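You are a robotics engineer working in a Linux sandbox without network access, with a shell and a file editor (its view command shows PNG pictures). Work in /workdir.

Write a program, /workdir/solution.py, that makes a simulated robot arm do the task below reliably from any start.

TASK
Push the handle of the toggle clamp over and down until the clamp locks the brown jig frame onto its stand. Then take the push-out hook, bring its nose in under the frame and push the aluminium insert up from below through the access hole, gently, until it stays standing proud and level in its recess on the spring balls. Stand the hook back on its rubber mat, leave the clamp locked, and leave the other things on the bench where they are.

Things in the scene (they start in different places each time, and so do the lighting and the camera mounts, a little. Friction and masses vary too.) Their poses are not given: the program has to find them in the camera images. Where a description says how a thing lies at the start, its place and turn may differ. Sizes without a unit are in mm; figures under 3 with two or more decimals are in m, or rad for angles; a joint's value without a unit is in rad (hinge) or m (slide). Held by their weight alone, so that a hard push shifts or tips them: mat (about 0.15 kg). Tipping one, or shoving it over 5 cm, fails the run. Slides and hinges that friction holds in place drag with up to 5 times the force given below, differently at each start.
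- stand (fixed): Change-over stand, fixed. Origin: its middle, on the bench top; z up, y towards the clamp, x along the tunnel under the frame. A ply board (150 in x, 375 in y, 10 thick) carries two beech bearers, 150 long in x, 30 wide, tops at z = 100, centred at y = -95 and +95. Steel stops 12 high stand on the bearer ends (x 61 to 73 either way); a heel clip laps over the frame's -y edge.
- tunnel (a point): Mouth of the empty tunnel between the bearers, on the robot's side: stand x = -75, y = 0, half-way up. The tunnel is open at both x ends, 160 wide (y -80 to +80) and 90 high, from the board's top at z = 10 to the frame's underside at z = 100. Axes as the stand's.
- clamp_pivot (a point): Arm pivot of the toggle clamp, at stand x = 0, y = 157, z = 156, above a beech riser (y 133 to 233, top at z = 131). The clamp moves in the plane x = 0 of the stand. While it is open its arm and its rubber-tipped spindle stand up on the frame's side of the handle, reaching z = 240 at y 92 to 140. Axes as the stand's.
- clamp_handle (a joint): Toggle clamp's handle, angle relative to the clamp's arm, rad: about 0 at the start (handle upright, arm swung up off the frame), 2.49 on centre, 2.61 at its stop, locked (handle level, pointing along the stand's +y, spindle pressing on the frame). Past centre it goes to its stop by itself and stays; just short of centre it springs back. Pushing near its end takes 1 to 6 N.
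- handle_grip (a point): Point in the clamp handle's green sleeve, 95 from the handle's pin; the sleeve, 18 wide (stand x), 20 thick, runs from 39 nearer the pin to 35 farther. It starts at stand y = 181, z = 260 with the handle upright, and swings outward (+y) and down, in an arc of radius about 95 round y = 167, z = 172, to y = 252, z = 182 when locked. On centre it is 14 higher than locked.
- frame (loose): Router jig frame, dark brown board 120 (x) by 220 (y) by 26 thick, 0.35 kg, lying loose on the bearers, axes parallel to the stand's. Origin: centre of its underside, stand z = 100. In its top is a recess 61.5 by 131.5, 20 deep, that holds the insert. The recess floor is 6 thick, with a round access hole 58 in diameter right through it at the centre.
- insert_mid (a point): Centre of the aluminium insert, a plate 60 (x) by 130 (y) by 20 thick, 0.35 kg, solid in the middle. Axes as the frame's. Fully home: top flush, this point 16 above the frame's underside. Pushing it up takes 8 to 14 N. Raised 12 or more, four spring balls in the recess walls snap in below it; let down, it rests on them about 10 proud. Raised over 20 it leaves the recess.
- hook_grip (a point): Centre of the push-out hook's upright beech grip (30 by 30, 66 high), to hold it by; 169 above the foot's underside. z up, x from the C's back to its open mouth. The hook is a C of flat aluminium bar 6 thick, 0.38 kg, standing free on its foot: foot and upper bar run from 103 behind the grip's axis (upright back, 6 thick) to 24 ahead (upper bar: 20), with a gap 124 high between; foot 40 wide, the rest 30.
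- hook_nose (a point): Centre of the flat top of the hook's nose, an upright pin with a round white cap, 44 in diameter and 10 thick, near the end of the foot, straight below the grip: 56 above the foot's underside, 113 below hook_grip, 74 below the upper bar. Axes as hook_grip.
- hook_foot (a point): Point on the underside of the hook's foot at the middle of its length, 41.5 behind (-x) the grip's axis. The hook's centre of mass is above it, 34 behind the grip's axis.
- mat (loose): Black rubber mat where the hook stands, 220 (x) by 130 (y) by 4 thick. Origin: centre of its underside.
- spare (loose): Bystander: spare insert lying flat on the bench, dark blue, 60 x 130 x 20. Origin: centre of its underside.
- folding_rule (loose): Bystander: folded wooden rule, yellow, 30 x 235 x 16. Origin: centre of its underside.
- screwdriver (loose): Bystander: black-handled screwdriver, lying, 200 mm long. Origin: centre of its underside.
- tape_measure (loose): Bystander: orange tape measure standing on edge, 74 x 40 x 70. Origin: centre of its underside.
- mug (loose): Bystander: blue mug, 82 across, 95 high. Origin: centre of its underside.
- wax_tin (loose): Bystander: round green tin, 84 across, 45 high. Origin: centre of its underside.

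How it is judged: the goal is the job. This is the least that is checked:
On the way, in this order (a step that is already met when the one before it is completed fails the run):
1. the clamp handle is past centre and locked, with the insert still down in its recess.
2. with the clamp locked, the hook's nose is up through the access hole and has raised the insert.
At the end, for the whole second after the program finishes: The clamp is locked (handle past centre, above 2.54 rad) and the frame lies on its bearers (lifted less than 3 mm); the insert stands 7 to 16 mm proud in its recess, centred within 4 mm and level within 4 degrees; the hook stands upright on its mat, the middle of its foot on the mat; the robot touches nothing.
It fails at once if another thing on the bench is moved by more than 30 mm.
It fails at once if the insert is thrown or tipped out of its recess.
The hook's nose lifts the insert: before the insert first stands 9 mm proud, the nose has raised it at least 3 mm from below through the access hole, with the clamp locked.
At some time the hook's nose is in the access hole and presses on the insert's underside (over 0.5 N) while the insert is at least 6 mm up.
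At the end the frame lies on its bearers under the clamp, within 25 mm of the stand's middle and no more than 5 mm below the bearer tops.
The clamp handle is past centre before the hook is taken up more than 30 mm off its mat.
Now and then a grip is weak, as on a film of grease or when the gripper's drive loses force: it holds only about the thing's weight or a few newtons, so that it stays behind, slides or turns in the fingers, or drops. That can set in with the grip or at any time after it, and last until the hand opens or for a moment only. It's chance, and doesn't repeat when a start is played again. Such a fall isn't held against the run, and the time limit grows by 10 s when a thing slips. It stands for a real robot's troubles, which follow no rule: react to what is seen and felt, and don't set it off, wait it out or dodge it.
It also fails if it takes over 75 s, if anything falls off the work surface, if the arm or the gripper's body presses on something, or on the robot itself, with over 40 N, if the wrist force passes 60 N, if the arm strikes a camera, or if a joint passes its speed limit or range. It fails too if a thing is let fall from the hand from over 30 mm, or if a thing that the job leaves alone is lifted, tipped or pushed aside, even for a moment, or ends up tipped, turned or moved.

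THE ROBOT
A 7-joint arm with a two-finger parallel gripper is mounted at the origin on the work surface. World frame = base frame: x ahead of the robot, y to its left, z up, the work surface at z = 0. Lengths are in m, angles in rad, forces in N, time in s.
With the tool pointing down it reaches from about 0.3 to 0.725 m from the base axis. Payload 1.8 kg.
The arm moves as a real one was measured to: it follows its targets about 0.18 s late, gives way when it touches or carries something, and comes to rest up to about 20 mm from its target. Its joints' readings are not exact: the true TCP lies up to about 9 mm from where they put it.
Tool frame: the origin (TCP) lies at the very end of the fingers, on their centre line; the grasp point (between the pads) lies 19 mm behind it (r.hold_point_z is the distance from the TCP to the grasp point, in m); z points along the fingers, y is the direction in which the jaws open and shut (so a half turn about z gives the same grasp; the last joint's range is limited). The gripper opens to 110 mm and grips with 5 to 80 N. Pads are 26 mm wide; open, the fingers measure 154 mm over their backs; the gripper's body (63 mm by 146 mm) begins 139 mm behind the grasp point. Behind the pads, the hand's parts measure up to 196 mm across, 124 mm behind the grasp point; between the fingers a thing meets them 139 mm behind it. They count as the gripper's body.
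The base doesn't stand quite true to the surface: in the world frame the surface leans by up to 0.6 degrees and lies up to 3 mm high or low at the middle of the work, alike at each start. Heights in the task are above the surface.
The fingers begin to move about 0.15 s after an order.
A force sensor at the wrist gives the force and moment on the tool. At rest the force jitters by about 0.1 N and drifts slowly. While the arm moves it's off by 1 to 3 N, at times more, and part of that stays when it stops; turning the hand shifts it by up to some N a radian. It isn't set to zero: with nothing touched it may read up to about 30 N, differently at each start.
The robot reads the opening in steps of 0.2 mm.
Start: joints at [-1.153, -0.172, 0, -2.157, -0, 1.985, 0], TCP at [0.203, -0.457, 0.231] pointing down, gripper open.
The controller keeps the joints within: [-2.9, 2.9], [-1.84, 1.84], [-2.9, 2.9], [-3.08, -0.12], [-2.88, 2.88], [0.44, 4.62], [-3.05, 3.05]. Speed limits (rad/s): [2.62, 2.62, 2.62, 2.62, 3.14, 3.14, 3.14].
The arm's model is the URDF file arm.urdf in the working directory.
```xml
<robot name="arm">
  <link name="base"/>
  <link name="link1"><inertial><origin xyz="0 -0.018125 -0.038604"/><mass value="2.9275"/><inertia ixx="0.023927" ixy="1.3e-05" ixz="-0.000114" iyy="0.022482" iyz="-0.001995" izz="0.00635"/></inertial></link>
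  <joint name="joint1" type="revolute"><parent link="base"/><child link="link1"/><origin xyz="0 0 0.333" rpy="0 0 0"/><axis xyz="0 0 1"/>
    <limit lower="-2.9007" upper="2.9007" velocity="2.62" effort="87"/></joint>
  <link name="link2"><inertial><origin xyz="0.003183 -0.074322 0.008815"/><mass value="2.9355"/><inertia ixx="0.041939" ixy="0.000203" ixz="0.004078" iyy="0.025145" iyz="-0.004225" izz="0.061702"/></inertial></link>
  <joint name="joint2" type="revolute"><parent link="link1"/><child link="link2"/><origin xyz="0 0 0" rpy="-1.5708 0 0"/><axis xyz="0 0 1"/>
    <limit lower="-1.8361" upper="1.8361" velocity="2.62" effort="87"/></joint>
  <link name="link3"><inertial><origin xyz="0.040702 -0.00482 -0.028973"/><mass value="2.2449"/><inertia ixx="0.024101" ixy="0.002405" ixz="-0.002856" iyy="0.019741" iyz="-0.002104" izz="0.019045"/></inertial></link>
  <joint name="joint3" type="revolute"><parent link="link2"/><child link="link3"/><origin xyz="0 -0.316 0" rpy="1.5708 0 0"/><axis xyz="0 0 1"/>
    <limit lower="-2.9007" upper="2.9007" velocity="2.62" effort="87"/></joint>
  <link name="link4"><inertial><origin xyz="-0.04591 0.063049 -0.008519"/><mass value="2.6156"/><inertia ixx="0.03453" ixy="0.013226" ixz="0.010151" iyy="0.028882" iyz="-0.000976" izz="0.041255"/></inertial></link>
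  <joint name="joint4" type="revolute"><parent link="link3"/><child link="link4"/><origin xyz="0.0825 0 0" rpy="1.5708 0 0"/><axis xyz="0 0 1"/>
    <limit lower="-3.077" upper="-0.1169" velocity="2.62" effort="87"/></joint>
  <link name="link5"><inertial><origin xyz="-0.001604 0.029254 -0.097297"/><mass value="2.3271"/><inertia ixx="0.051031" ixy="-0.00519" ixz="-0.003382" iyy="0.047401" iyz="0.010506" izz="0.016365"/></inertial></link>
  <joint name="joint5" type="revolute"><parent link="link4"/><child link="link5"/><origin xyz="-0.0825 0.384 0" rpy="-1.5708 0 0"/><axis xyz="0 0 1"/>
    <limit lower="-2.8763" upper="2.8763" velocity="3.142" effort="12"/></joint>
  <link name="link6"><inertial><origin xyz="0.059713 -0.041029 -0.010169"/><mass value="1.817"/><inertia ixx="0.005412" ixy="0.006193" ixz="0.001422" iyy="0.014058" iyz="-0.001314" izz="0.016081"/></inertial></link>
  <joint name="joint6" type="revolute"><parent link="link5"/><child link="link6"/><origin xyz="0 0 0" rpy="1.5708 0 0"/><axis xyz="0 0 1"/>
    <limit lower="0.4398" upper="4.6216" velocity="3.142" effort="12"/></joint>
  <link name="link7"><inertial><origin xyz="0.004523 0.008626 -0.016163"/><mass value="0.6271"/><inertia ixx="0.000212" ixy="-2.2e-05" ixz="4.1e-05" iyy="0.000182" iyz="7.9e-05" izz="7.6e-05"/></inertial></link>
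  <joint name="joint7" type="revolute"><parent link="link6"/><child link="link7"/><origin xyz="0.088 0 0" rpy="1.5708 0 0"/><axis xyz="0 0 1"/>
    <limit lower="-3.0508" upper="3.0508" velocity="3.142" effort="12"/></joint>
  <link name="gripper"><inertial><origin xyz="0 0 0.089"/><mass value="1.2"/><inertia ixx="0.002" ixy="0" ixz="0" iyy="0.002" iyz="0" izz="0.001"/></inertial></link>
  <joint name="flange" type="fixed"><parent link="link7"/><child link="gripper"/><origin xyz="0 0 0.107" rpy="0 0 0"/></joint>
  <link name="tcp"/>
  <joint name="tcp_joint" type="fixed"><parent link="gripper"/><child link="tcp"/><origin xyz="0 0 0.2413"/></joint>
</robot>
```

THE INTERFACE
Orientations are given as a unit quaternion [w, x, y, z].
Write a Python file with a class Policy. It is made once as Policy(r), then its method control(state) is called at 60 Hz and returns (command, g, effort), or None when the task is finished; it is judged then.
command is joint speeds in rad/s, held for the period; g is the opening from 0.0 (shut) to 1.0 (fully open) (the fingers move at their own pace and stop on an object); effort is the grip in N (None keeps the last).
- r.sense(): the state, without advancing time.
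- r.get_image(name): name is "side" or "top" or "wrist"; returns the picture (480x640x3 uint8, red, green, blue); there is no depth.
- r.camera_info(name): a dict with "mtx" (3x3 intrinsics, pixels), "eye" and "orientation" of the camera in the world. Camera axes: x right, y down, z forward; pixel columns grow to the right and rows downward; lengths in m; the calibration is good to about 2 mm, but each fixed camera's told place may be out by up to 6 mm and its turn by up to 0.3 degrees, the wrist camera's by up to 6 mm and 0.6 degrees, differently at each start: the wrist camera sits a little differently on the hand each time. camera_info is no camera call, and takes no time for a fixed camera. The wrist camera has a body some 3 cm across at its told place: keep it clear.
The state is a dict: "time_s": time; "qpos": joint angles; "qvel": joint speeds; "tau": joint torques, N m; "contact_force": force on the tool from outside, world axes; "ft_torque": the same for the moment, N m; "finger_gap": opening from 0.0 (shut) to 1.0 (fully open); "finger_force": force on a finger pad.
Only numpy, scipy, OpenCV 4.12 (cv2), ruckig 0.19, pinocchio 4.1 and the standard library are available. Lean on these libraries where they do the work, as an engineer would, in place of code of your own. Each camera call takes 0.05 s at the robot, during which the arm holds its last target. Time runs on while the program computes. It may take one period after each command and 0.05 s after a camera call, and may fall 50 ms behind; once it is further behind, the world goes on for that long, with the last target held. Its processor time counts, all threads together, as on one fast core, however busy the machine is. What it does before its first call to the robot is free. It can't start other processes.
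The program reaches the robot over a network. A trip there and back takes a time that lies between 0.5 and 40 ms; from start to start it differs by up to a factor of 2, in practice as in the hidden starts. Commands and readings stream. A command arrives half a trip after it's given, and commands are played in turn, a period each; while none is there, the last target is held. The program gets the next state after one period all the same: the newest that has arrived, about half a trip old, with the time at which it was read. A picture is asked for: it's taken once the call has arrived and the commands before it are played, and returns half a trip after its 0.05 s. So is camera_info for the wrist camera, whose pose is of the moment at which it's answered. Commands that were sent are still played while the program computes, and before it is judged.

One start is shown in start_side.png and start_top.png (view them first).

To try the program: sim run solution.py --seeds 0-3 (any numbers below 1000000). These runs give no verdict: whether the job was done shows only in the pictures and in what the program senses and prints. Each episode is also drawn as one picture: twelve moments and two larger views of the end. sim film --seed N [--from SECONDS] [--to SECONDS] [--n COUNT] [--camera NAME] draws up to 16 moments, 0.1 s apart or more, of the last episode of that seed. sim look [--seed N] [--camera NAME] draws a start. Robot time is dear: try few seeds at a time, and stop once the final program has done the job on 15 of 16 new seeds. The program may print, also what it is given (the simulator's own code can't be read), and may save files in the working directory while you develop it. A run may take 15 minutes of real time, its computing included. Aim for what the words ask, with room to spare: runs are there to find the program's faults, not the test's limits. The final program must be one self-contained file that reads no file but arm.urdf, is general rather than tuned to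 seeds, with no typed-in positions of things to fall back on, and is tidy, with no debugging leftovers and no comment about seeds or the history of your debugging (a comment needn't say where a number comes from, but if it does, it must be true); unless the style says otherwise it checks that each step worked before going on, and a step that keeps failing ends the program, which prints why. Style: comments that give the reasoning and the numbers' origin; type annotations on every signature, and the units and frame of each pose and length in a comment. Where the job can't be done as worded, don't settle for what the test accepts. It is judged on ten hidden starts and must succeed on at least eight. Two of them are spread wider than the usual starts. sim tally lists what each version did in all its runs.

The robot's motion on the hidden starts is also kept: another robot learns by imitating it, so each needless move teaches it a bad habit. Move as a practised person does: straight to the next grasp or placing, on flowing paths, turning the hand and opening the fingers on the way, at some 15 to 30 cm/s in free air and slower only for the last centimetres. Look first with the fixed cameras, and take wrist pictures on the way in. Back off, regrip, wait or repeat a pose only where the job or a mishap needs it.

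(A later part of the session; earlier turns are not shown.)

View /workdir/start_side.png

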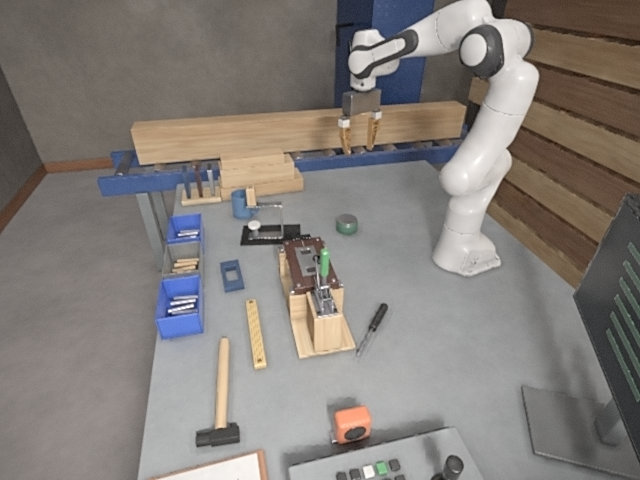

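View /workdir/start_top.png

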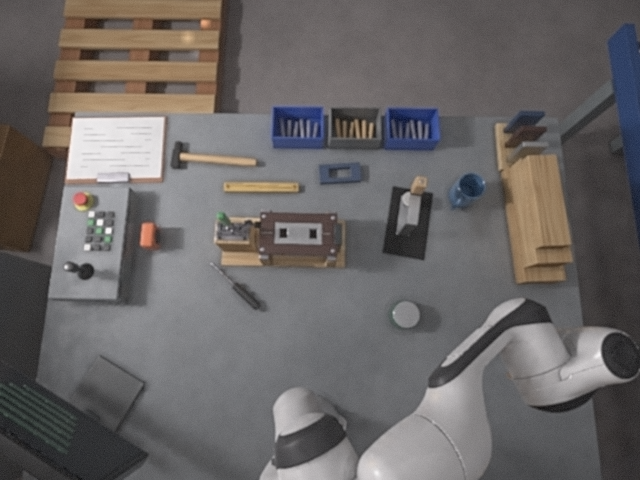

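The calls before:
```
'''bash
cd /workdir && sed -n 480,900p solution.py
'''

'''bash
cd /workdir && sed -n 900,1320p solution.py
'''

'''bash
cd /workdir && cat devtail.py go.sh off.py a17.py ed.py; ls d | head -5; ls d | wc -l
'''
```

```text

    Strokes that overlap round off the corners, and a correction is just one more stroke.
    """

    def __init__(self, hand: Array, now: float, velocity: Any = 0.0, fade: float = 0.01) -> None:
        """Start at hand at the time now, with a velocity (per s) that fades out over fade (s)."""
        self.origin, self.since, self.fade = hand, now, fade
        self.coast = np.multiply(velocity, fade)
        self.goal, self.end = hand + self.coast / 2, now + fade
        self.strokes: list[tuple[float, float, Callable[[float], Array]]] = []

    def add(self, start: float, duration: float, curve: Callable[[float], Array]) -> None:
        """Add a stroke; curve maps its progress, 0 to 1, to the change of the hand pose."""
        over = [stroke for stroke in self.strokes if stroke[0] + stroke[1] < start - 1.0]
        self.origin = self.origin + sum(stroke[2](1.0) for stroke in over)
        self.strokes = [stroke for stroke in self.strokes if stroke not in over] + [(start, duration, curve)]
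        self.goal, self.end = self.goal + curve(1.0), max(self.end, start + duration)

    def at(self, time: float) -> Array:
        u = min((time - self.since) / self.fade, 1.0)
        return (self.origin + self.coast * (u - u * u / 2)
                + sum(curve(progress(time - start, duration)) for start, duration, curve in self.strokes))


class Arm:
    """Makes the soft, sticky arm follow a Path, by leading its target by the torque that is needed."""

    def __init__(self, state: dict) -> None:
        self.model = pin.buildModelFromUrdf("arm.urdf")
        self.model.armature[:] = ROTOR_INERTIA
        self.data = self.model.createData()
        self.tcp, self.flange = self.model.getFrameId("tcp"), self.model.getFrameId("gripper")
        self.state, self.clock = state, state["time_s"]
        self.planned, self.target = state["qpos"].copy(), state["qpos"].copy()
        self.pose = self.forward(self.planned)       # the tool in the world, as the joints read
        self.force = state["contact_force"].copy()   # N, world; smoothed, with the sensor's offset
        self.path = Path(np.r_[self.pose[:3, 3], yaw_of(self.pose), 0.0], self.clock)
        self.history = deque([(self.clock, self.planned)], maxlen=30)
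        self.trim, self.drag = np.zeros(7), np.zeros(7)  # N m
        self.load = 0.0          # N that the tool is to exert upwards
        self.pushing = False     # the load is being steered, so the trim mustn't wind up

    def forward(self, q: Array) -> Array:
        """World pose of the tool for the joint angles q."""
        pin.framesForwardKinematics(self.model, self.data, q)
        return self.data.oMf[self.tcp].homogeneous

    def jacobian(self, q: Array, frame: int) -> Array:
        return pin.computeFrameJacobian(self.model, self.data, q, frame, pin.LOCAL_WORLD_ALIGNED)

    def climb_rate(self) -> float:
        """The TCP's speed (m/s) along the world's z."""
        return float(self.jacobian(self.state["qpos"], self.tcp)[2] @ self.state["qvel"])

    def height_soon(self) -> float:
        """The world z (m) that the TCP will have when the next command takes effect."""
        return self.pose[2, 3] + self.climb_rate() * LATENCY

    def solve(self, hand: Array, q: Array) -> Array:
        """Joint angles for a hand pose near q's. Joint 3 stays put, which keeps the elbow up."""
        goal = tool_pose(hand)
        for _ in range(2):
            pose, jacobian = self.forward(q), self.jacobian(q, self.tcp)
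            jacobian[:, 2] = 0.0
            error = np.r_[goal[:3, 3] - pose[:3, 3], pin.log3(goal[:3, :3] @ pose[:3, :3].T)]
            q = q + jacobian.T @ np.linalg.solve(jacobian @ jacobian.T + 1e-6 * np.eye(6), error)
        return np.clip(q, JOINT_LOW, JOINT_HIGH)

    def travel(self, hands: Sequence[Array]) -> float:
        """Joint travel (rad) on straight lines through the hand poses; inf if they can't be followed."""
        q, total = self.planned, 0.0
        for start, end in zip([self.path.goal, *hands], hands):
            for hand in np.linspace(start, end, 40):
                q, before = self.solve(hand, q), q
                jump = np.abs(q - before).max()
                if jump > 0.2 or np.abs(self.forward(q) - tool_pose(hand)).max() > 0.003:
                    return np.inf
                total += jump
        return total

    def read(self, state: dict) -> None:
        self.state, self.pose = state, self.forward(state["qpos"])
        self.force = self.force + 0.4 * (state["contact_force"] - self.force)

    def move(self, hand: Array, speed: float = CRUISE, least: float = 0.4) -> None:
        """Add a straight stroke to the hand pose, at up to speed (m/s), lasting at least least (s)."""
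        change = hand - self.path.goal
        cruising = max(np.linalg.norm(change[:3]) / speed, *np.abs(change[3:]) / (YAW_RATE, PITCH_RATE))
        self.path.add(self.clock, max(cruising + min(cruising, RAMP), least), lambda u: change * u)

    def halt(self, fade: float) -> None:
        """Drop the planned strokes and come to rest within fade (s)."""
        hand = self.path.at(self.clock)
        self.path = Path(hand, self.clock, (hand - self.path.at(self.clock - 0.01)) / 0.01, fade)

    def wait(self, seconds: float) -> Step:
        end = self.clock + seconds
        while self.clock < end:
            yield

    def until(self, left: float) -> Step:
        """Wait until the path has only left (s) to run."""
        yield from self.wait(self.path.end - left - self.clock)

    def command(self) -> Array:
        """Joint speeds (rad/s) for the next period."""
        # The time lost on a picture is made up over a few periods; a longer pause is let go.
        now = self.state["time_s"]
        lost = now - self.clock - PERIOD
        self.clock += PERIOD + (lost if lost > 0.25 else np.clip(0.25 * lost, 0.0, PERIOD))
        h = 0.03
        q = self.planned = self.solve(self.path.at(self.clock), self.planned)
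        before, after = (self.solve(self.path.at(self.clock + shift), q) for shift in (-h, h))
        speed, acceleration = (after - before) / (2 * h), (after - 2 * q + before) / h ** 2
        self.history.append((self.clock, q))
        times, plans = map(np.array, zip(*self.history))
        due = np.array([np.interp(now - LATENCY, times, plan) for plan in plans.T])
        error = due - self.state["qpos"]

        flange = self.jacobian(q, self.flange)
        spring = JOINT_SPRING + flange.T @ FLANGE_SPRING @ flange
        damper = JOINT_DAMPER + flange.T @ FLANGE_DAMPER @ flange
        # Friction is met in the direction that each joint is about to move, or has to, to catch up.
        intent = speed + 0.05 * acceleration + 6.0 * error
        self.drag += 0.35 * (FRICTION * np.tanh(intent / 0.015) - self.drag)
        if not self.pushing:
            self.trim = np.clip(self.trim + TRIM_RATE * PERIOD * spring @ np.clip(error, -0.03, 0.03),
                                -TRIM_LIMIT, TRIM_LIMIT)
        inertia = pin.rnea(self.model, self.data, q, speed, acceleration).copy()
        inertia -= pin.computeGeneralizedGravity(self.model, self.data, q)
        load = self.jacobian(q, self.tcp)[2] * (self.load + SAG)
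        lead = np.linalg.solve(spring, inertia + damper @ speed + self.drag + self.trim + load)
        wanted = np.clip(q + lead, JOINT_LOW, JOINT_HIGH)
        command = np.clip((wanted - self.target) / PERIOD, -JOINT_SPEED, JOINT_SPEED)
        self.target = self.target + command * PERIOD
        return command


# ------------------------------------------------------------------------------------------------
# The job
# ------------------------------------------------------------------------------------------------

FULL_GAP = 0.110                        # m between the open fingers
GRASP_OPENING = 0.7                     # 77 mm, for a grip of 30
MAT_TOP = 0.004                         # m, mat frame
HOOK_WEIGHT, INSERT_WEIGHT = 3.7, 3.4   # N, from the task's masses
# Points (m) in the hook frame.
NOSE = np.array([0.0, 0.0, 0.056])
FOOT_MIDDLE = np.array([-0.0415, 0.0, 0.0])
GRIP_MIDDLE = np.array([0.0, 0.0, 0.169])
HOOK_PLAN = np.array(list(product(np.linspace(-0.103, 0.024, 6), (-0.02, 0.02), [0.0])))
# Heights (m) of the TCP in the hook frame: holding it, clear of the grip's top, and for a first look.
GRASP_Z, CLEAR_Z, LOOK_Z = 0.147, 0.228, 0.276
# Places (m) in the stand frame.
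FRAME_TOP, INSERT_UNDERSIDE, BOARD_TOP = 0.126, 0.106, 0.010
MOUTH_X = -0.110   # the nose waits here, with the foot's tip 26 mm short of the frame
LANE_Z = 0.085     # the nose's height in the tunnel: 15 mm under the frame, the foot 19 over the board
RISE = 0.016       # of the insert: the balls snap in at 12 mm, and it leaves the recess at 20
# Heights (m) of the carried foot over the bench: 20 mm above the wax tin, or above the stand.
CARRY_LOW, CARRY_HIGH = 0.066, 0.152
TRIES = 3


class Policy:
    """Called once per control period; see job for the order of the work."""

    def __init__(self, r: Any) -> None:
        self.r = r
        self.arm = Arm(r.sense())
        self.opening, self.effort = 1.0, 20.0          # share of the full gap; N
        self.stand = self.mat = self.hook = np.eye(4)  # world poses, as last seen; survey finds them
        self.held: Optional[Array] = None              # the hook in the tool frame, while in the fingers
        self.firm = False                              # the grip is being relied on
        self.pushed = False                            # the insert may have left its home
        self.raised = False                            # it has been seen standing proud
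        self.steps = self.job()

    def control(self, state: dict) -> Optional[tuple[Array, float, float]]:
        self.arm.read(state)
        try:
            if self.held is not None and not self.pinched():
                self.hook, self.held = self.hook_now(), None
                self.steps.throw(Slip("the fingers have closed on nothing"))
            elif self.firm and not self.squeezing():
                self.steps.throw(ForceLoss("the grip has lost its force"))
            else:
                next(self.steps)
        except StopIteration:
            return None
        except Failure as failure:
            print(f"Stopped: {failure}.")
            return None
        return self.arm.command(), self.opening, self.effort

    def job(self) -> Step:
        self.survey()
        yield from self.lock_clamp()
        mishap: Optional[Slip] = None
        for _ in range(3 * TRIES):  # one fall can count twice: first the force goes, then the hook
            try:
                if mishap:
                    yield from self.recover(mishap)
                    mishap = None
                if self.held is None and not (self.raised and self.on_mat(self.hook)):
                    yield from self.take_hook()
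                if self.held is not None:
                    yield from self.raise_insert()
                    yield from self.put_back()
                yield from self.leave_hook()
                if self.on_mat(self.hook):
                    print("Done: the clamp is locked, the insert stands proud, the hook is on its mat.")
                    return
            except Slip as slip:
                print(f"Recovering: {slip}.")
                mishap, self.firm = slip, False
                self.arm.halt(0.25)
        raise Failure("the hook keeps slipping or missing its mat")

    # ---- Looking ----

    def camera(self, name: str) -> tuple[Array, Array]:
        """A camera's intrinsics and its told world pose."""
        info = self.r.camera_info(name)
        rotation = pin.Quaternion(*map(float, info["orientation"])).normalized().matrix()
        return info["mtx"], pin.SE3(rotation, np.array(info["eye"], float)).homogeneous

    def fixed_view(self, name: str) -> View:
        view = View(self.r.get_image(name), *self.camera(name))
        self.arm.read(self.r.sense())
        return view

    def wrist_view(self) -> View:
        """A wrist picture, placed by the joint readings of its moment, 0.05 s before the call ends."""
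        before = self.arm.state
        rgb = self.r.get_image("wrist")
        after = self.r.sense()
        self.arm.read(after)
        share = 1 - 0.05 / max(after["time_s"] - before["time_s"], 0.05)
        tool = self.arm.forward(before["qpos"] + share * (after["qpos"] - before["qpos"]))
        hand = hand_shape(after["finger_gap"] * FULL_GAP / MM)
        return View(rgb, self.wrist_mtx, tool @ self.mount).behind(hand, tool)

    def survey(self) -> None:
        """Find the world poses of the stand, the mat and the hook, and calibrate the wrist camera."""
        top, side = self.fixed_view("top"), self.fixed_view("side")
        stand, mat = find_slab(top, JIG, BROWN, FRAME_TOP), find_slab(top, MAT, DARK, MAT_TOP)
        guess = search([top, side], HOOK, turns(mat.pose @ upright((0, 0, MAT_TOP)), 180, 6), 0.12, 0.005)
        hook = refine(top, HOOK, guess, ON_BENCH, NARROW)
        for name, fit in (("frame", stand), ("mat", mat), ("hook", hook)):
            if fit.support < 0.4:
                raise Failure(f"the {name} isn't to be found in the top picture")
        self.stand, self.mat, self.hook = stand.pose, mat.pose, hook.pose
        # The stand as the side camera has it, so that this camera's own error drops out of the clamp check.
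        guess = search([side], JIG, [self.stand], 0.03, 0.002)
        self.side_stand = refine(side, JIG, guess, (*ON_BENCH[:5], 1e-4), NARROW).pose
        # The mug is too tall to carry the hook over: keep off all that is blue at its rim's height.
        x, y, blue = colour_plan(top, BLUE, 0.09)
        blue = cv2.blur(blue, (3, 3)) > 0.6
        self.mug_points = np.c_[x[blue], y[blue]]  # m, world

        # The fingers' place in the tool frame is known, so their picture tells the camera's.
        self.wrist_mtx, told = self.camera("wrist")
        mount = relative(self.arm.pose, told)
        view, fingers = View(self.r.get_image("wrist"), self.wrist_mtx, mount), fingers_shape()
        guess = search([view], fingers, [np.eye(4)], 0.012, 0.0005)
        fit = refine(view, fingers, guess, (0.004, 0.004, 0.004, 0.006, 0.006, 0.006))
        if fit.support < GOOD_SUPPORT:
            raise Failure("the fingers aren't to be found in the wrist picture")
        self.mount = relative(fit.pose, mount)  # the wrist camera in the tool frame
        self.arm.read(self.r.sense())
        self.arm.clock = self.arm.state["time_s"]

    def tool_in(self, view: View) -> Array:
        """World pose of the tool at the moment of a wrist picture."""
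        return view.pose @ np.linalg.inv(self.mount)

    def sight(self, view: View, shape: Shape, guess: Array, reach: float,
              sigma: Sequence[float]) -> Generator[None, None, Array]:
        """World pose of the frame or the hook, within reach (m) of guess.

        If the picture taken in passing doesn't show it, the arm comes to rest and looks again.
        """
        is_hook = shape in (HOOK, FALLEN_HOOK)
        for wider in range(1, TRIES + 1):
            if is_hook:
                view = view.behind(STAND, self.stand)
            elif self.held is not None:
                view = view.behind(HOOK, self.tool_in(view) @ self.held)
            poses = turns(guess, 4 * wider ** 2, 2)
            fit = refine(view, shape, search([view], shape, poses, reach * wider, 0.002, 2), sigma)
            if fit.support > GOOD_SUPPORT:
                return fit.pose
            yield
            yield from self.arm.until(-0.2)
            view = self.wrist_view()
        if is_hook:
            raise Slip("the hook isn't where it was")
        raise Failure("the frame isn't to be found in the wrist picture")

    def check_hold(self) -> View:
        """Measure the hook in the fingers. The picture is returned for further use."""
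        view = self.wrist_view()
        tool = self.tool_in(view)
        sigma = (0.004, 0.004, 0.008, 0.03, 0.03, 0.03)
        fit = refine(view.behind(STAND, self.stand), HOOK, tool @ self.held, sigma)
        held = relative(tool, fit.pose)
        moved = np.linalg.norm(apply(held, NOSE) - apply(self.held, NOSE))
        if fit.support < GOOD_SUPPORT or moved > 0.006:
            raise Slip("the hook has moved in the fingers")
        self.held = held
        return view

    def sight_stand(self, view: View, reach: float, sigma: Sequence[float]) -> Generator[None, None, Array]:
        """Update the stand's world pose. Returns it as fitted, with the camera's slight tilt error."""
        # Once the insert may have moved, only the frame counts; it alone tells the height too poorly.
        shape, sigma = (FRAME, SAME_HEIGHT) if self.pushed else (JIG, sigma)
        pose = yield from self.sight(view, shape, self.stand, reach, sigma)
        self.stand = levelled(pose, FRAME_TOP)
        return pose

    def sight_hook(self, reach: float) -> Generator[None, None, View]:
        """Update the standing hook's world pose. Returns the picture, with the hook as a blocker."""
        view = self.wrist_view()
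        pose = yield from self.sight(view, HOOK, self.hook, reach, (*LEVEL[:3], 0.03, 0.03, 0.05))
        self.hook = levelled(pose, GRIP_MIDDLE[2])
        return view.behind(HOOK, pose)

    def sight_mat(self, view: View) -> None:
        """Update the mat's world pose from a picture of the hook standing on it."""
        fit = refine(view, MAT, search([view], MAT, turns(self.mat, 2, 2), 0.03, 0.002, 2), LEVEL)
        if fit.support > GOOD_SUPPORT:  # otherwise the top camera's pose is good enough for so large a mat
            self.mat = levelled(fit.pose, 0.0)
        self.mat[2, 3] = self.hook[2, 3] - MAT_TOP

    # ---- Geometry ----

    def pinched(self) -> bool:
        """Whether the fingers are at least two thirds of the grip's width apart."""
        return self.arm.state["finger_gap"] * FULL_GAP > 0.02

    def squeezing(self) -> bool:
        """Whether the fingers press with about the force asked for."""
        return self.arm.state["finger_force"] > 0.7 * self.effort

    def hook_now(self) -> Array:
        """World pose of the held hook."""
        return self.arm.pose @ self.held

    def on_mat(self, hook: Array) -> bool:
        """Whether a hook at this world pose is upright, with the middle of its foot well over the mat."""
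        foot = apply(relative(self.mat, hook), FOOT_MIDDLE)
        return tilt_of(hook) < 10 * DEG and abs(foot[0]) < 0.07 and abs(foot[1]) < 0.04

    def in_lane(self, hook: Array) -> bool:
        """Whether a hook at this world pose is in the tunnel or before its mouth, facing in."""
        local = relative(self.stand, hook)
        x, y, z = local[:3, 3]
        return -0.16 < x < 0.07 and abs(y) < 0.05 and z < 0.1 and abs(yaw_of(local)) < 35 * DEG

    def hand_for(self, hook: Array, held: Optional[Array] = None) -> Array:
        """The hand pose that brings the held hook to a world pose."""
        held = self.held if held is None else held
        tool = hook @ np.linalg.inv(held)
        # Joint 7 is at mid range when the tool's x axis points away from the base.
        yaw = nearest(np.arctan2(tool[0, 1], -tool[1, 1]), np.arctan2(hook[1, 3], hook[0, 3]))
        pitch = np.arctan2(tool[:2, 2] @ (np.cos(yaw), np.sin(yaw)), -tool[2, 2])
        hand = np.r_[tool[:3, 3], yaw, pitch if abs(pitch) > 3 * DEG else 0.0]  # less is measuring error
        hand[:3] += apply(hook, NOSE) - apply(tool_pose(hand) @ held, NOSE)
        return hand

    def nose_at(self, x: float, z: float) -> Array:
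        """The hand pose that puts the nose at (x, 0, z) (m, stand frame), facing along the tunnel."""
        return self.hand_for(self.stand @ upright(np.array([x, 0.0, z]) - NOSE))

    def mat_place(self, yaw: float) -> Array:
        """World pose of the hook standing along the mat's middle, the way round that is nearer yaw."""
        centre = apply(self.mat, (0, 0, MAT_TOP))
        return upright(centre, nearest(yaw_of(self.mat), yaw, np.pi)) @ upright(-FOOT_MIDDLE)

    def over_grip(self, height: float) -> Array:
        """The hand pose with the TCP at height (m, hook frame) on the standing hook's grip axis.

        The jaws close on the grip's front and back: then the pads' length, not their friction,
        carries the off-centre weight, and the camera sees the nose past the upper bar.
        """
        bearing = np.arctan2(self.hook[1, 3], self.hook[0, 3])
        yaw = nearest(yaw_of(self.hook) + np.pi / 2, self.arm.path.goal[3], np.pi)
        if abs(yaw - bearing) > 2.4 or abs(yaw - self.arm.path.goal[3]) > 45 * DEG:
            yaw = nearest(yaw, bearing, np.pi)  # leaves joint 7 room for the half turn that may follow
        return np.r_[apply(self.hook, (0, 0, height)), yaw, 0.0]

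    def obstacles(self) -> cKDTree:
        """World x and y (m) of what is too tall to carry the hook over."""
        return cKDTree(np.vstack([apply(self.stand, STAND.points)[:, :2], self.mug_points]))

    def detour(self, change: Array) -> Optional[Array]:
        """The least bow (m, world x and y) that keeps the hook 20 mm off the obstacles during a
        change of the hand pose, or None."""
        start, tree = self.arm.path.goal, self.obstacles()
        u = np.linspace(0.0, 1.0, 25)
        plans = np.array([apply(tool_pose(start + change * v) @ self.held, HOOK_PLAN)[:, :2] for v in u])
        room = min(0.02, tree.query(plans[[0, -1]])[0].min() - 0.002)
        if room < 0.01:
            return None
        farthest = np.linalg.norm(plans[[0, -1]] - self.stand[:2, 3], axis=2).max() + 0.02
        bows = np.array(list(product(np.arange(-0.12, 0.121, 0.015), repeat=2)))
        for bow in bows[np.argsort(np.linalg.norm(bows, axis=1))]:
            points = plans + (4 * u * (1 - u))[:, None, None] * bow
            # Keep off the robot's base, and don't stray beyond the mat, where things aren't mapped.
            if (np.linalg.norm(points, axis=2).min() > 0.2
                    and np.linalg.norm(points - self.stand[:2, 3], axis=2).max() < farthest
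                    and tree.query(points, distance_upper_bound=room)[0].min() >= room):
                return bow
        return None

    # ---- The clamp ----

    def lock_clamp(self) -> Step:
        """Push the handle over with the shut fingers; check it from the side on the way to the hook."""
        arm = self.arm
        for _ in range(TRIES):
```

```text
        for _ in range(TRIES):
            yield from self.meet_handle()
            yield from self.swing_handle()
            yield from self.head_for_hook()
            yield from arm.wait(0.5)
            # On centre the sleeve is 14 mm higher than locked.
            if sleeve_lift(self.fixed_view("side"), self.side_stand) < 0.007:
                return
            print("Pushing again: the clamp isn't locked.")
            arm.halt(0.5)
        raise Failure("the clamp doesn't lock")

    def meet_handle(self) -> Step:
        """Come in along the stand's y, over the clamp's arm, with the pads' width across the handle."""
        arm = self.arm

        def at(y: float, z: float) -> Array:
            """The hand pose at (0, y, z) (m, stand frame)."""
            return np.r_[apply(self.stand, (0, y, z)), yaw_of(self.stand), 0.0]

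        self.opening, self.effort = 0.0, 20.0
        arm.move(arm.path.goal + UP * (at(0, 0.285)[2] - arm.path.goal[2]), least=0.9)
        arm.move(at(-0.02, 0.285))
        yield from arm.until(RAMP)
        # The clamp's arm reaches z = 240 mm, the handle 295; its near face is at y = 171.
        arm.move(at(0.135, 0.274), speed=0.18)
        yield from arm.wait(0.6)
        yield from self.sight_stand(self.wrist_view(), 0.03, LEVEL)
        arm.move(at(0.135, 0.274), least=0.6)
        yield from arm.until(0.5)

    def swing_handle(self) -> Step:
        """Run on for 30 mm to the handle, then follow it round to where its top lies when locked."""
        arm, rotation = self.arm, self.stand[:3, :3].copy()
        run, radius, sweep = 0.03, 0.1, 81 * DEG  # ends at y = 264 mm, z = 190 in the stand frame

        def arc(u: float) -> Array:
            way = u * (run + radius * sweep)
            angle = max(way - run, 0.0) / radius
            return np.r_[rotation @ (0, min(way, run) + radius * np.sin(angle), radius * (np.cos(angle) - 1)),
                         0.0, 0.0]

        zero, trim = arm.force, arm.trim
        arm.path.add(arm.clock, 2.0, arc)
        # The sleeve's top is at z = 192 mm when locked, and at 207 on centre.
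        while (arm.pose[2, 3] - self.stand[2, 3] > 0.195 and arm.clock < arm.path.end + 2.0
               and np.linalg.norm(arm.force - zero) < 35.0):
            yield
        arm.halt(0.1)
        arm.trim = trim  # what the trim gathered against the handle isn't needed in free air

    # ---- The hook ----

    def head_for_hook(self) -> Step:
        """Set off, opening the fingers, for the place above the hook's grip."""
        arm, above = self.arm, self.over_grip(LOOK_Z)
        self.opening = GRASP_OPENING
        rise = above[2] - arm.path.goal[2]
        arm.move(arm.path.goal + UP * rise, least=0.8)
        if rise > 0.02:
            yield from arm.wait(0.35)
        arm.move(above)

    def take_hook(self) -> Step:
        """Grip the standing hook and start to lift it."""
        arm = self.arm
        off = arm.path.goal - self.over_grip(LOOK_Z)
        if np.linalg.norm(off[:2]) > 0.03 or abs(off[3]) > 15 * DEG:
            yield from self.head_for_hook()
        if arm.path.goal[2] > self.over_grip(CLEAR_Z)[2]:
            yield from arm.until(0.45)
            arm.move(self.over_grip(CLEAR_Z), least=0.9)
            yield from arm.wait(0.3)
            view = yield from self.sight_hook(0.03)
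            if self.on_mat(self.hook):
                self.sight_mat(view)
            arm.move(self.over_grip(CLEAR_Z), least=0.45)
            yield from arm.wait(0.15)
        arm.move(self.over_grip(GRASP_Z), speed=0.17, least=0.7)
        yield from arm.until(0.45)
        yield from self.sight_hook(0.008)
        arm.move(self.over_grip(GRASP_Z))
        yield from arm.until(0.1)
        yield from self.grip()
        arm.move(arm.path.goal + UP * (self.carry_height(self.hook) - self.hook[2, 3]), least=0.8)
        yield from arm.wait(0.45)
        self.check_hold()

    def carry_height(self, hook: Array) -> float:
        """World z (m) at which to move the foot of a hook that is at this world pose."""
        if self.in_lane(hook):
            return self.stand[2, 3] + LANE_Z - NOSE[2]
        return max(self.stand[2, 3], self.mat[2, 3]) + CARRY_LOW

    def grip(self) -> Step:
        arm = self.arm
        self.opening, self.effort = 0.0, 70.0
        end = arm.clock + 1.0
        while not self.squeezing() and arm.clock < end:
            yield
        # The jaws centre the grip between them.
        held = relative(arm.pose, self.hook)
        self.held = upright((0, -apply(held, GRIP_MIDDLE)[1], 0)) @ held
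        self.firm, arm.load = True, HOOK_WEIGHT
        yield

    def carry(self, goal: Array) -> Step:
        """Set off with the hook for above the hand pose goal: low, where a fall does least harm,
        and round the stand and the mug, or else over them."""
        arm = self.arm
        bow = self.detour((goal - arm.path.goal) * (1 - UP))
        height = max(self.stand[2, 3], self.mat[2, 3]) + (CARRY_HIGH if bow is None else CARRY_LOW)
        rise = height - (tool_pose(arm.path.goal) @ self.held)[2, 3]
        if rise > 0.005:
            arm.move(arm.path.goal + UP * rise, least=0.7)
        yield from arm.until(0.35)
        change = (goal - arm.path.goal) * (1 - UP)
        bow = np.zeros(5) if bow is None else np.r_[bow, 0.0, 0.0, 0.0]

        def curve(u: float) -> Array:
            return change * u + 4 * u * (1 - u) * bow

        length = np.linalg.norm(np.diff([curve(u)[:2] for u in np.linspace(0, 1, 9)], axis=0), axis=1).sum()
        arm.path.add(arm.clock, RAMP + max(length / CRUISE, abs(change[3]) / YAW_RATE, 0.3), curve)
        yield from arm.until(0.4)

    def set_down(self, place: Array) -> Step:
        """Lower the hook to the world pose place, the last millimetres by feel, and let go."""
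        arm, down = self.arm, self.hand_for(place)
        zero, trim = arm.force[2], arm.trim

        def touching() -> bool:
            # Higher up, only a force well beyond the sensor's error in motion counts.
            return arm.force[2] - zero > (HOOK_WEIGHT if arm.pose[2, 3] < down[2] + 0.005 else 10.0)

        if arm.path.goal[2] > down[2] + 0.015:
            arm.move(down + UP * 0.010, least=0.9)
            while arm.clock < arm.path.end - 0.35 and not touching():
                yield
            if self.firm:
                self.check_hold()
                zero = arm.force[2]  # read afresh, now that the arm has slowed down
        arm.move(self.hand_for(place) - UP * 0.007, least=0.9)
        while arm.clock < arm.path.end + 0.2 and not touching():
            yield
        hand = arm.path.at(arm.clock)
        arm.path, arm.trim = Path(hand + UP * (arm.pose[2, 3] - hand[2]), arm.clock), trim
        yield from self.release(place[2, 3])

    def release(self, ground: float) -> Step:
        """Let go of the hook, which stands on ground at this world z (m)."""
        arm = self.arm
        self.hook, self.held = levelled(self.hook_now(), 0.0), None
        self.hook[2, 3] = ground
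        self.firm, arm.load, self.opening = False, 0.0, GRASP_OPENING
        end = arm.clock + 1.5
        while arm.state["finger_gap"] < 0.45:
            if arm.clock > end:
                raise Failure("the fingers don't open")
            yield

    def put_back(self) -> Step:
        if self.in_lane(self.hook_now()):
            yield from self.withdraw()
        place = self.mat_place(yaw_of(self.hook_now()))
        yield from self.carry(self.hand_for(place))
        yield from self.set_down(place)

    def leave_hook(self) -> Step:
        """Lift the open fingers off the grip, and see how the hook stands."""
        arm = self.arm
        arm.move(arm.path.goal + UP * max(self.hook[2, 3] + CLEAR_Z + 0.01 - arm.path.goal[2], 0), least=0.8)
        yield from arm.until(0.0)
        view = self.wrist_view()
        fit = refine(view, HOOK, search([view], HOOK, turns(self.hook, 4, 2), 0.012, 0.002, 2), ANY_TILT)
        if fit.support < GOOD_SUPPORT or tilt_of(fit.pose) > 10 * DEG:
            raise Slip("the hook isn't standing where it was put")
        self.hook = levelled(fit.pose, GRIP_MIDDLE[2])

    # ---- The insert ----

    def raise_insert(self) -> Step:
        arm = self.arm
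        if self.raised:
            return
        if not self.in_lane(self.hook_now()):
            yield from self.carry(self.nose_at(MOUTH_X, LANE_Z))
        if relative(self.stand, self.hook_now())[0, 3] < -0.085:
            arm.move(self.nose_at(MOUTH_X, LANE_Z), least=0.9)
            yield from arm.until(0.4)
            yield from self.sight_stand(self.check_hold(), 0.016, LEVEL)
            arm.move(self.nose_at(MOUTH_X, LANE_Z))
        for _ in range(TRIES):
            yield from arm.until(0.25)
            yield from self.enter()
            yield from self.push_up()
            view = yield from self.withdraw()
            frame = yield from self.sight_stand(view, 0.008, SAME_HEIGHT)
            insert = insert_pose(view, frame)
            proud = apply(insert, (0, 0, FRAME_TOP))[2] - FRAME_TOP
            if 0.007 < proud < 0.016 and tilt_of(insert) < 4 * DEG:
                self.raised = True
                return
            print(f"Pushing again: the insert stands {proud / MM:.0f} mm proud.")
        raise Failure("the insert doesn't stay up")

    def enter(self) -> Step:
        """Bring the nose in under the access hole, which leaves it 7 mm of play all round."""
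        arm = self.arm
        arm.move(self.nose_at(0.0, LANE_Z), speed=0.16)
        yield from self.guard(0.25)
        # From straight above, with half the frame hidden, its place is clear but not its height.
        yield from self.sight_stand(self.check_hold(), 0.004, SAME_HEIGHT)
        arm.move(self.nose_at(0.0, LANE_Z + 0.008), least=0.5)
        yield from arm.until(0.2)

    def guard(self, left: float) -> Step:
        """Wait until the path has only left (s) to run, minding that the hook doesn't catch."""
        arm, zero = self.arm, self.arm.force
        while arm.clock < arm.path.end - left:
            if np.linalg.norm(arm.force - zero) > 12.0:
                raise Slip("the hook has caught on something")
            yield

    def push_up(self) -> Step:
        """Raise the insert by about RISE, and lower the nose again."""
        arm = self.arm
        zero, end = arm.force[2], arm.clock + 7.0

        def may_push() -> bool:
            # The task gives 14 N at most. Far more means that the nose is under the hole's rim.
            return zero - arm.force[2] < 20.0 and arm.clock < end

        arm.pushing = True
        home = yield from self.touch_insert(zero, may_push)
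        self.pushed = True
        while arm.pose[2, 3] < home + 0.009 and may_push():
            yield from self.pass_balls(home, zero, may_push)
        # The weight alone is easy to carry the rest of the way.
        while arm.height_soon() < home + RISE - 0.0015 and may_push():
            arm.load += 6.0 * PERIOD * (arm.clock > arm.path.end)
            yield
        arm.halt(0.05)
        arm.pushing, arm.load = False, HOOK_WEIGHT + INSERT_WEIGHT
        arm.move(self.nose_at(0.0, LANE_Z), least=0.9)
        while arm.height_soon() > home + 0.010 and arm.clock < arm.path.end:  # then it rests on the balls
            yield
        arm.load = HOOK_WEIGHT
        yield from arm.until(0.2)
        self.check_hold()

    def touch_insert(self, zero: float, may_push: Callable[[], bool]) -> Generator[None, None, float]:
        """Creep up to the insert. Returns the world z (m) of the TCP with the nose at its home.

        zero: the wrist's force reading (N, world z) with the hook hanging free.
        """
        arm = self.arm
        home = self.nose_at(0.0, INSERT_UNDERSIDE)[2]
        while arm.pose[2, 3] < home + 0.004 and may_push():
            if zero - arm.force[2] > 0.8 * INSERT_WEIGHT and arm.pose[2, 3] > home - 0.004:
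                # Touch tells the height better than sight, unless an earlier push has left the insert up.
                error = min(arm.pose[2, 3] - home, 0.001 if self.pushed else np.inf)
                self.stand = upright((0, 0, error)) @ self.stand
                return home + error
            self.creep()
            yield
        return home

    def pass_balls(self, home: float, zero: float, may_push: Callable[[], bool]) -> Step:
        """Push the insert out of the balls' grip. home and zero: see touch_insert.

        The wrist force shows that they grip its sides for the first 6 mm, then let go at once. The
        soft arm, wound up against them, would spring on and throw it out. So the nose creeps up with
        no more force than it takes, and that force is cut one latency before they let go.
        """
        arm, peak = self.arm, 0.0
        release = max(home + 0.007, arm.pose[2, 3] + 0.002)
        while arm.height_soon() < release and may_push():
            if arm.pose[2, 3] > home + 0.002:
                peak = max(peak, zero - arm.force[2])
                if zero - arm.force[2] < peak - 2.5:  # they have let go early
                    break
            self.creep()
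            yield
        hand, cut = arm.path.at(arm.clock), arm.clock
        hand[2] = arm.pose[2, 3] + 0.002
        arm.path = Path(hand, cut)
        if hand[2] > home + 0.003:
            arm.move(hand + UP * (home + RISE - hand[2]), least=0.7)
        while arm.clock < cut + 0.35:
            # What they let go of before the cut takes effect is paid back by an equal pull.
            freed = peak - (zero - arm.state["contact_force"][2]) if arm.clock < cut + LATENCY else 0.0
            arm.load = HOOK_WEIGHT + INSERT_WEIGHT - max(freed - 2.0, 0.0)
            yield

    def creep(self) -> None:
        """One period of rising at 2 cm/s, with whatever force that takes."""
        arm, speed = self.arm, 0.02
        hand = arm.path.goal.copy()
        # The plan stays just ahead of the nose, so that the load does the pushing.
        hand[2] = min(arm.path.at(arm.clock + PERIOD)[2], arm.pose[2, 3] + speed * LATENCY + 0.001)
        arm.path = Path(hand, arm.clock + PERIOD, UP * speed, 10.0)
        arm.load += 12.0 * PERIOD * np.clip(1 - arm.climb_rate() / speed, -1.0, 1.0)

    def withdraw(self) -> Generator[None, None, Optional[View]]:
        """Draw the hook out of the tunnel. Returns a picture from the mouth, if it was inside."""
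        arm = self.arm
        if relative(self.stand, tool_pose(arm.path.goal) @ self.held)[0, 3] < MOUTH_X + 0.01:
            return None
        yield from arm.until(0.15)
        arm.move(self.nose_at(MOUTH_X, LANE_Z), speed=0.2)
        yield from self.guard(0.2)
        return self.check_hold()

    # ---- Mishaps ----

    def recover(self, slip: Slip) -> Step:
        """Leave the hook standing at a known pose with the fingers open, unless the grip is sound again."""
        arm = self.arm
        arm.pushing, arm.load = False, 0.0 if self.held is None else HOOK_WEIGHT
        yield from arm.until(-0.25)
        if self.held is not None and arm.pose[2, 3] < self.stand[2, 3] + 0.05:
            yield from self.release(self.stand[2, 3])  # it was still lying on the bench
        elif self.held is not None:
            seen = self.remeasure_hold()
            yield
            # Still upright, and with at least 40 mm of the grip between the pads, it can do the job.
            sound = np.linalg.inv(self.held)[2, 3] < GRASP_Z + 0.015 and tilt_of(self.hook_now()) < 4 * DEG
            self.firm = isinstance(slip, ForceLoss) and self.squeezing() and seen and sound
            if not self.firm:
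                yield from self.park_hook()
            return
        yield from self.find_hook()
        if tilt_of(self.hook) > 45 * DEG:
            yield from self.stand_hook_up()

    def remeasure_hold(self) -> bool:
        """Find the hook in the fingers, where it can only have slid or turned about the jaws' axis."""
        view = self.wrist_view().behind(STAND, self.stand)
        tool = self.tool_in(view)
        pads = upright((0, 0, -self.r.hold_point_z))
        poses = [tool @ pads @ turned((0, angle * DEG, 0)) @ relative(pads, self.held) @ upright((0, 0, -slide))
                 for angle in range(-30, 31, 5) for slide in np.arange(-0.01, 0.056, 0.005)]
        fit = refine(view, HOOK, search([view], HOOK, poses, 0.024, 0.002, 2), ANY_TILT)
        if fit.support > GOOD_SUPPORT:
            self.held = relative(tool, fit.pose)
        return fit.support > GOOD_SUPPORT

    def park_hook(self) -> Step:
        """Stand the slipping hook on the nearest ground that is known to be free: board, lane or mat."""
        hook = levelled(self.hook_now(), 0.0)
        local = relative(self.stand, hook)
        if self.in_lane(hook):
            inside = local[0, 3] > -0.07
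            # Its centre of mass has to be over the board, or the whole foot off it.
            x = max(local[0, 3], -0.02) if inside else min(local[0, 3], MOUTH_X)
            place = self.stand @ upright((x, local[1, 3], BOARD_TOP if inside else 0.0), yaw_of(local))
        elif self.on_mat(hook):
            place = upright((*hook[:2, 3], self.mat[2, 3] + MAT_TOP), yaw_of(hook))
        elif local[2, 3] < 0.01:  # it has slid down on to the bench
            place = upright((*hook[:2, 3], self.stand[2, 3]), yaw_of(hook))
        else:
            places = [self.mat_place(yaw_of(hook)), self.stand @ upright((MOUTH_X, 0, 0))]
            place = min(places, key=lambda p: np.linalg.norm(p[:2, 3] - hook[:2, 3]))
            yield from self.carry(self.hand_for(place))
        if hook[2, 3] < place[2, 3] + 0.004 and tilt_of(self.hook_now()) < 5 * DEG:
            yield from self.release(place[2, 3])  # it is standing already
        else:
            yield from self.set_down(place)

    def find_hook(self) -> Step:
        """Look from above, and from the side, for the dropped hook, standing or lying."""
        arm, last = self.arm, self.hook
        self.opening = GRASP_OPENING
        middle = apply(last, (-0.04, 0.0, 0.1))
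        grounds = self.stand[2, 3] + np.array([0.002, BOARD_TOP] if self.in_lane(last) else [0.002])
        standing = [pose for z in grounds for pose in turns(upright((*last[:2, 3], z), yaw_of(last)), 60, 5)]
        # On its side it rests on the cap's rim and the grip, which tilts it 2 degrees past level.
        lying = [upright((*middle[:2], grounds[0] + 0.02), yaw * DEG) @ turned((side * 92 * DEG, 0, 0))
                 @ upright((0.04, 0.0, -0.1)) for side in (-1, 1) for yaw in range(0, 360, 6)]
        arm.move(arm.path.goal + UP * (grounds[0] + 0.36 - arm.path.goal[2]), least=0.9)
        yield from arm.until(0.3)
        bearing = np.arctan2(middle[1], middle[0])
        first = float(np.clip(arm.path.goal[3], bearing - 2.0, bearing + 2.0))
        # The fingers hide the near half of the picture, so a second look is taken turned round.
        for yaw in (first, first - np.pi * np.sign(first - bearing)):
            back = 0.05 * np.array([np.cos(yaw), np.sin(yaw)])
            arm.move(np.r_[middle[:2] - back, arm.path.goal[2], yaw, 0.0], least=0.6)
            yield from arm.until(-0.2)
            wrist, side = self.wrist_view().behind(STAND, self.stand), self.fixed_view("side")
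            side.blockers = wrist.blockers
            fits = [refine(wrist, shape, search([wrist, side], shape, poses, reach, 0.005, 2), ANY_TILT)
                    for shape, poses, reach in ((HOOK, standing, 0.1), (FALLEN_HOOK, lying, 0.2))]
            fit = max(fits, key=lambda f: f.support)
            yield
            if fit.support > GOOD_SUPPORT:
                self.hook = fit.pose if tilt_of(fit.pose) > 45 * DEG else levelled(fit.pose, GRIP_MIDDLE[2])
                return
        raise Failure("the dropped hook isn't to be found")

    def slanted_grasp(self, pitch: float) -> Array:
        """The hand pose for the lying hook's grip, leaning out over its top end by pitch (rad)."""
        grip = apply(self.hook, GRIP_MIDDLE)
        yaw = np.arctan2(self.hook[1, 2], self.hook[0, 2]) + (np.pi if pitch > 0 else 0.0)
        hand = np.r_[grip, nearest(yaw, np.arctan2(grip[1], grip[0])), pitch]
        # 5 mm past the grip's axis leaves the pads' lower corners just clear of the ground.
        hand[:3] = apply(tool_pose(hand), (0, 0, 0.005))
        return hand

    def stand_hook_up(self) -> Step:
        """Take the lying hook with the hand slanting one way, and stand it on the mat slanting the other."""
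        arm, tree = self.arm, self.obstacles()
        high = self.mat[2, 3] + 0.33  # world z (m) of the TCP at which the hook swings clear of all

        def backed(hand: Array) -> Array:
            return np.r_[apply(tool_pose(hand), (0, 0, -0.07)), hand[3:]]

        def lifted(hand: Array) -> Array:
            return hand + UP * (high - hand[2])

        def cost(pitch: float, place: Array) -> float:
```

```text

import pickle as _pk
np.set_printoptions(precision=4,suppress=True)
_P=Policy;_refine=refine;_T=[0];_N={id(v):k for k,v in dict(FRAME=FRAME,INSERT=INSERT,JIG=JIG,MAT=MAT,HOOK=HOOK,FALLEN=FALLEN_HOOK).items()}
_FITS=[];_LINES=[]
def _note(*a): _LINES.append('%.2f '%_T[0]+' '.join(map(str,a)))
def refine(view,shape,guess,sigma,widths=WIDE):
    f=_refine(view,shape,guess,sigma,widths);n=_N.get(id(shape),'fingers');_FITS.append((_T[0],n,f.pose,f.support))
    if n!='INSERT': _note(n,(apply(f.pose,[0,0,{'HOOK':.056,'MAT':0,'fingers':0,'FALLEN':.169}.get(n,.126)])*1e3).round(1),round(yaw_of(f.pose)/DEG,1),'tilt',round(tilt_of(f.pose)/DEG,1),'sup',round(f.support,2))
    return f
_sl=sleeve_lift;_ip=insert_pose;_SUM={}
def sleeve_lift(*a):
    o=_sl(*a);_SUM['sleeve']=round(o*1e3,1);return o
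def insert_pose(*a):
    o=_ip(*a);_SUM.setdefault('proud,tilt',[]).append((round(float(apply(o,[0,0,.126])[2]*1e3-126),1),round(tilt_of(o)/DEG,1)));return o
class Policy(_P):
    def __init__(s,r):
        s._log=[];s._pics=[];_P.__init__(s,r)
    def _rec(s,n,v):
        _T[0]=s.arm.state['time_s']
        s._pics.append(dict(n=n,t=_T[0],rgb=v.rgb,K=v.mtx,pose=v.pose,tool=v.blockers[0][1] if v.blockers else None,gap=s.arm.state['finger_gap'],**{k:np.copy(getattr(s,k)) for k in('stand','hook','held','mat') if getattr(s,k,None) is not None}));return v
    def wrist_view(s): return s._rec('wrist',_P.wrist_view(s))
    def fixed_view(s,n): return s._rec(n,_P.fixed_view(s,n))
    def detour(s,c):
        o=_P.detour(s,c);_SUM.setdefault('bow',[]).append(o if o is None else tuple((o*1e3).round().tolist()));return o
    def check_hold(s):
        h=s.held;v=_P.check_hold(s);m=np.linalg.norm(apply(h,NOSE)-apply(s.held,NOSE));_SUM['moved']=max(_SUM.get('moved',0),round(float(m*1e3),1));return v
    def push_up(s):
        n=len(s._log);z=s.arm.force[2]
        yield from _P.push_up(s)
        L=s._log[n:];N=np.array([apply(relative(L[0]['stand'],s.arm.forward(l['st']['qpos'])@l['held']),NOSE) for l in L])*1e3;F=np.array([z-l['F'][2] for l in L])
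        c=N[np.argmax(F>2.7),2];_SUM.setdefault('push',[]).append('t %.1f touch %.1f top %.1f F %.1f lat %.1f'%(L[0]['st']['time_s'],c,N[:,2].max()-c,F.max(),np.hypot(N[:,0],N[:,1])[N[:,2]>99].max()))
    def control(s,st):
        o=None
        try:
            _T[0]=st['time_s'];o=_P.control(s,st);a=s.arm
            if st['time_s']>72: o=None;print('DEV TIMEOUT')
            s._log.append(dict(st=st,F=a.force,ref=a.path.at(st['time_s']-LATENCY),load=[0,0,a.load],trim=a.trim.copy(),cmd=None if o is None else o[0],g=s.opening,stand=getattr(s,'stand',None),held=s.held))
        finally:
            if o is None:
                print(_SUM,'min sup',min((round(f[3],2),f[1]) for f in _FITS if f[1]!='INSERT' and f[0]>1))
                _pk.dump(dict(log=s._log,pics=s._pics,fits=_FITS,lines=_LINES),open('d/run.pkl','wb'))
        return o
#!/bin/bash
cd /workdir
if [ -f job.py ]; then cat vis.py mot.py job.py > cand.py; else cp solution.py cand.py; fi
cat cand.py devtail.py $EXTRA > dev.py
for s in "$@"; do rm -f d/run.pkl; sim run dev.py --seeds $s; mv d/run.pkl d/r$s$TAG.pkl; done
# offline: survey + carry planning on the saved starts
from util import *; import solution as S; from solution import *
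class R:
    hold_point_z=.0189
    def __init__(s,D): s.D=D
    def sense(s): return s.D['state']
    def get_image(s,n): return s.D[n][0]
    def camera_info(s,n): return s.D[n][1]
if __name__=='__main__':
 ims=[]
 for i in range(24):
    p=Policy(R(pickle.load(open(f'd/s{i}.pkl','rb'))));t=time.process_time();p.survey();t1=time.process_time()-t
    p.arm.path.goal=np.r_[.5,.2,.2,yaw_of(p.stand),0];g=p.over_grip(GRASP_Z);p.held=relative(tool_pose(g),p.hook);p.arm.path.goal=g
    e=p.nose_at(MOUTH_X,LANE_Z);t=time.process_time();c=(e-g)*(1-UP);b=p.detour(c);t2=time.process_time()-t
    p.arm.path.goal=e;m=p.hand_for(p.mat_place(yaw_of(p.stand)));b2=p.detour((m-e)*(1-UP))
    print(i,round(t1,2),p.mat[:2,3],round(yaw_of(p.hook)/DEG),'yaws',np.round(np.array([g[3],e[3],m[3]])/DEG),b,b2,round(t2,3),(p.side_stand-p.stand)[:2,3])
    v=p.fixed_view('top');im=v.rgb[...,::-1].copy()
    for u in v.project(np.c_[p.obstacles().data,np.full(p.obstacles().n,.09)]): cv2.circle(im,tuple(u.astype(int)),0,(0,0,255))
    for u in np.linspace(0,1,9):
        h=g+c*u+4*u*(1-u)*np.r_[b if b is not None else [0,0],0,0,0];P=apply(tool_pose(h)@p.held,HOOK_PLAN[[0,1,-1,-2]]);P[:,2]=.09;cv2.polylines(im,[v.project(P).astype(np.int32)],True,(0,255,0))
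    ims.append(im[130:370,250:520])
 cv2.imwrite('m0.png',tile(ims,6))
from util import *; from solution import *
TIN=Shape().circle(0,0,45,42,64)
D=pickle.load(open('d/s0.pkl','rb'));K=D['top'][1]['mtx'];C=campose(D['top'][1]);C[2,3]=1.325
out=[];ims=[]
for s in range(100,380):
    v=View(cv2.imread(f'd/l{s}.png')[...,::-1].copy(),K,C);st=find_slab(v,JIG,BROWN,.126);m=find_slab(v,MAT,DARK,.004)
    g=search([v],TIN,[upright((.33,-.22,0))],.2,.003);f=refine(v,TIN,g,ON_BENCH,NARROW);t=relative(st.pose,f.pose)[:2,3]
    x,y,c=colour_plan(v,DARK,.015);c=cv2.blur(c,(3,3))>.6;P=apply(np.linalg.inv(st.pose),np.c_[x[c],y[c],0*x[c]]);P=P[(P[:,0]<-.09)&(P[:,0]>-.23)]
    out.append((s,*t,f.support,st.support,m.support,np.abs(P[:,1]).min() if len(P) else 1,*f.pose[:2,3],*relative(st.pose,m.pose)[:2,3]))
    u=v.project(apply(f.pose,[[0,0,.045]]))[0].astype(int);ims.append(cv2.getRectSubPix(v.rgb[...,::-1].copy(),(60,60),tuple(map(float,u))))
o=np.array(out);pickle.dump(o,open('d/tin.pkl','wb'));print('min supports',np.sort(o[:,3])[:8],np.sort(o[:,4])[:5],np.sort(o[:,5])[:5])
d=np.hypot(np.clip(o[:,1],-.213,-.08)-o[:,1],np.maximum(np.abs(o[:,2])-.02,0))-.042
print(np.c_[o[:,:3],d][np.argsort(d)[:16]]);print(o[np.argsort(o[:,6])[:8]][:,[0,6]]);print(o[:,7:9].min(0),o[:,7:9].max(0))
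cv2.imwrite('m0.png',tile(ims,24))
def edit(*pairs):
    s=open('/workdir/solution.py').read()
    for a,b in pairs:
        assert s.count(a)==1,(s.count(a),a);s=s.replace(a,b)
    open('/workdir/solution.py','w').write(s)
id1.pkl
id5.pkl
l100.png
l101.png
l102.png
324
```

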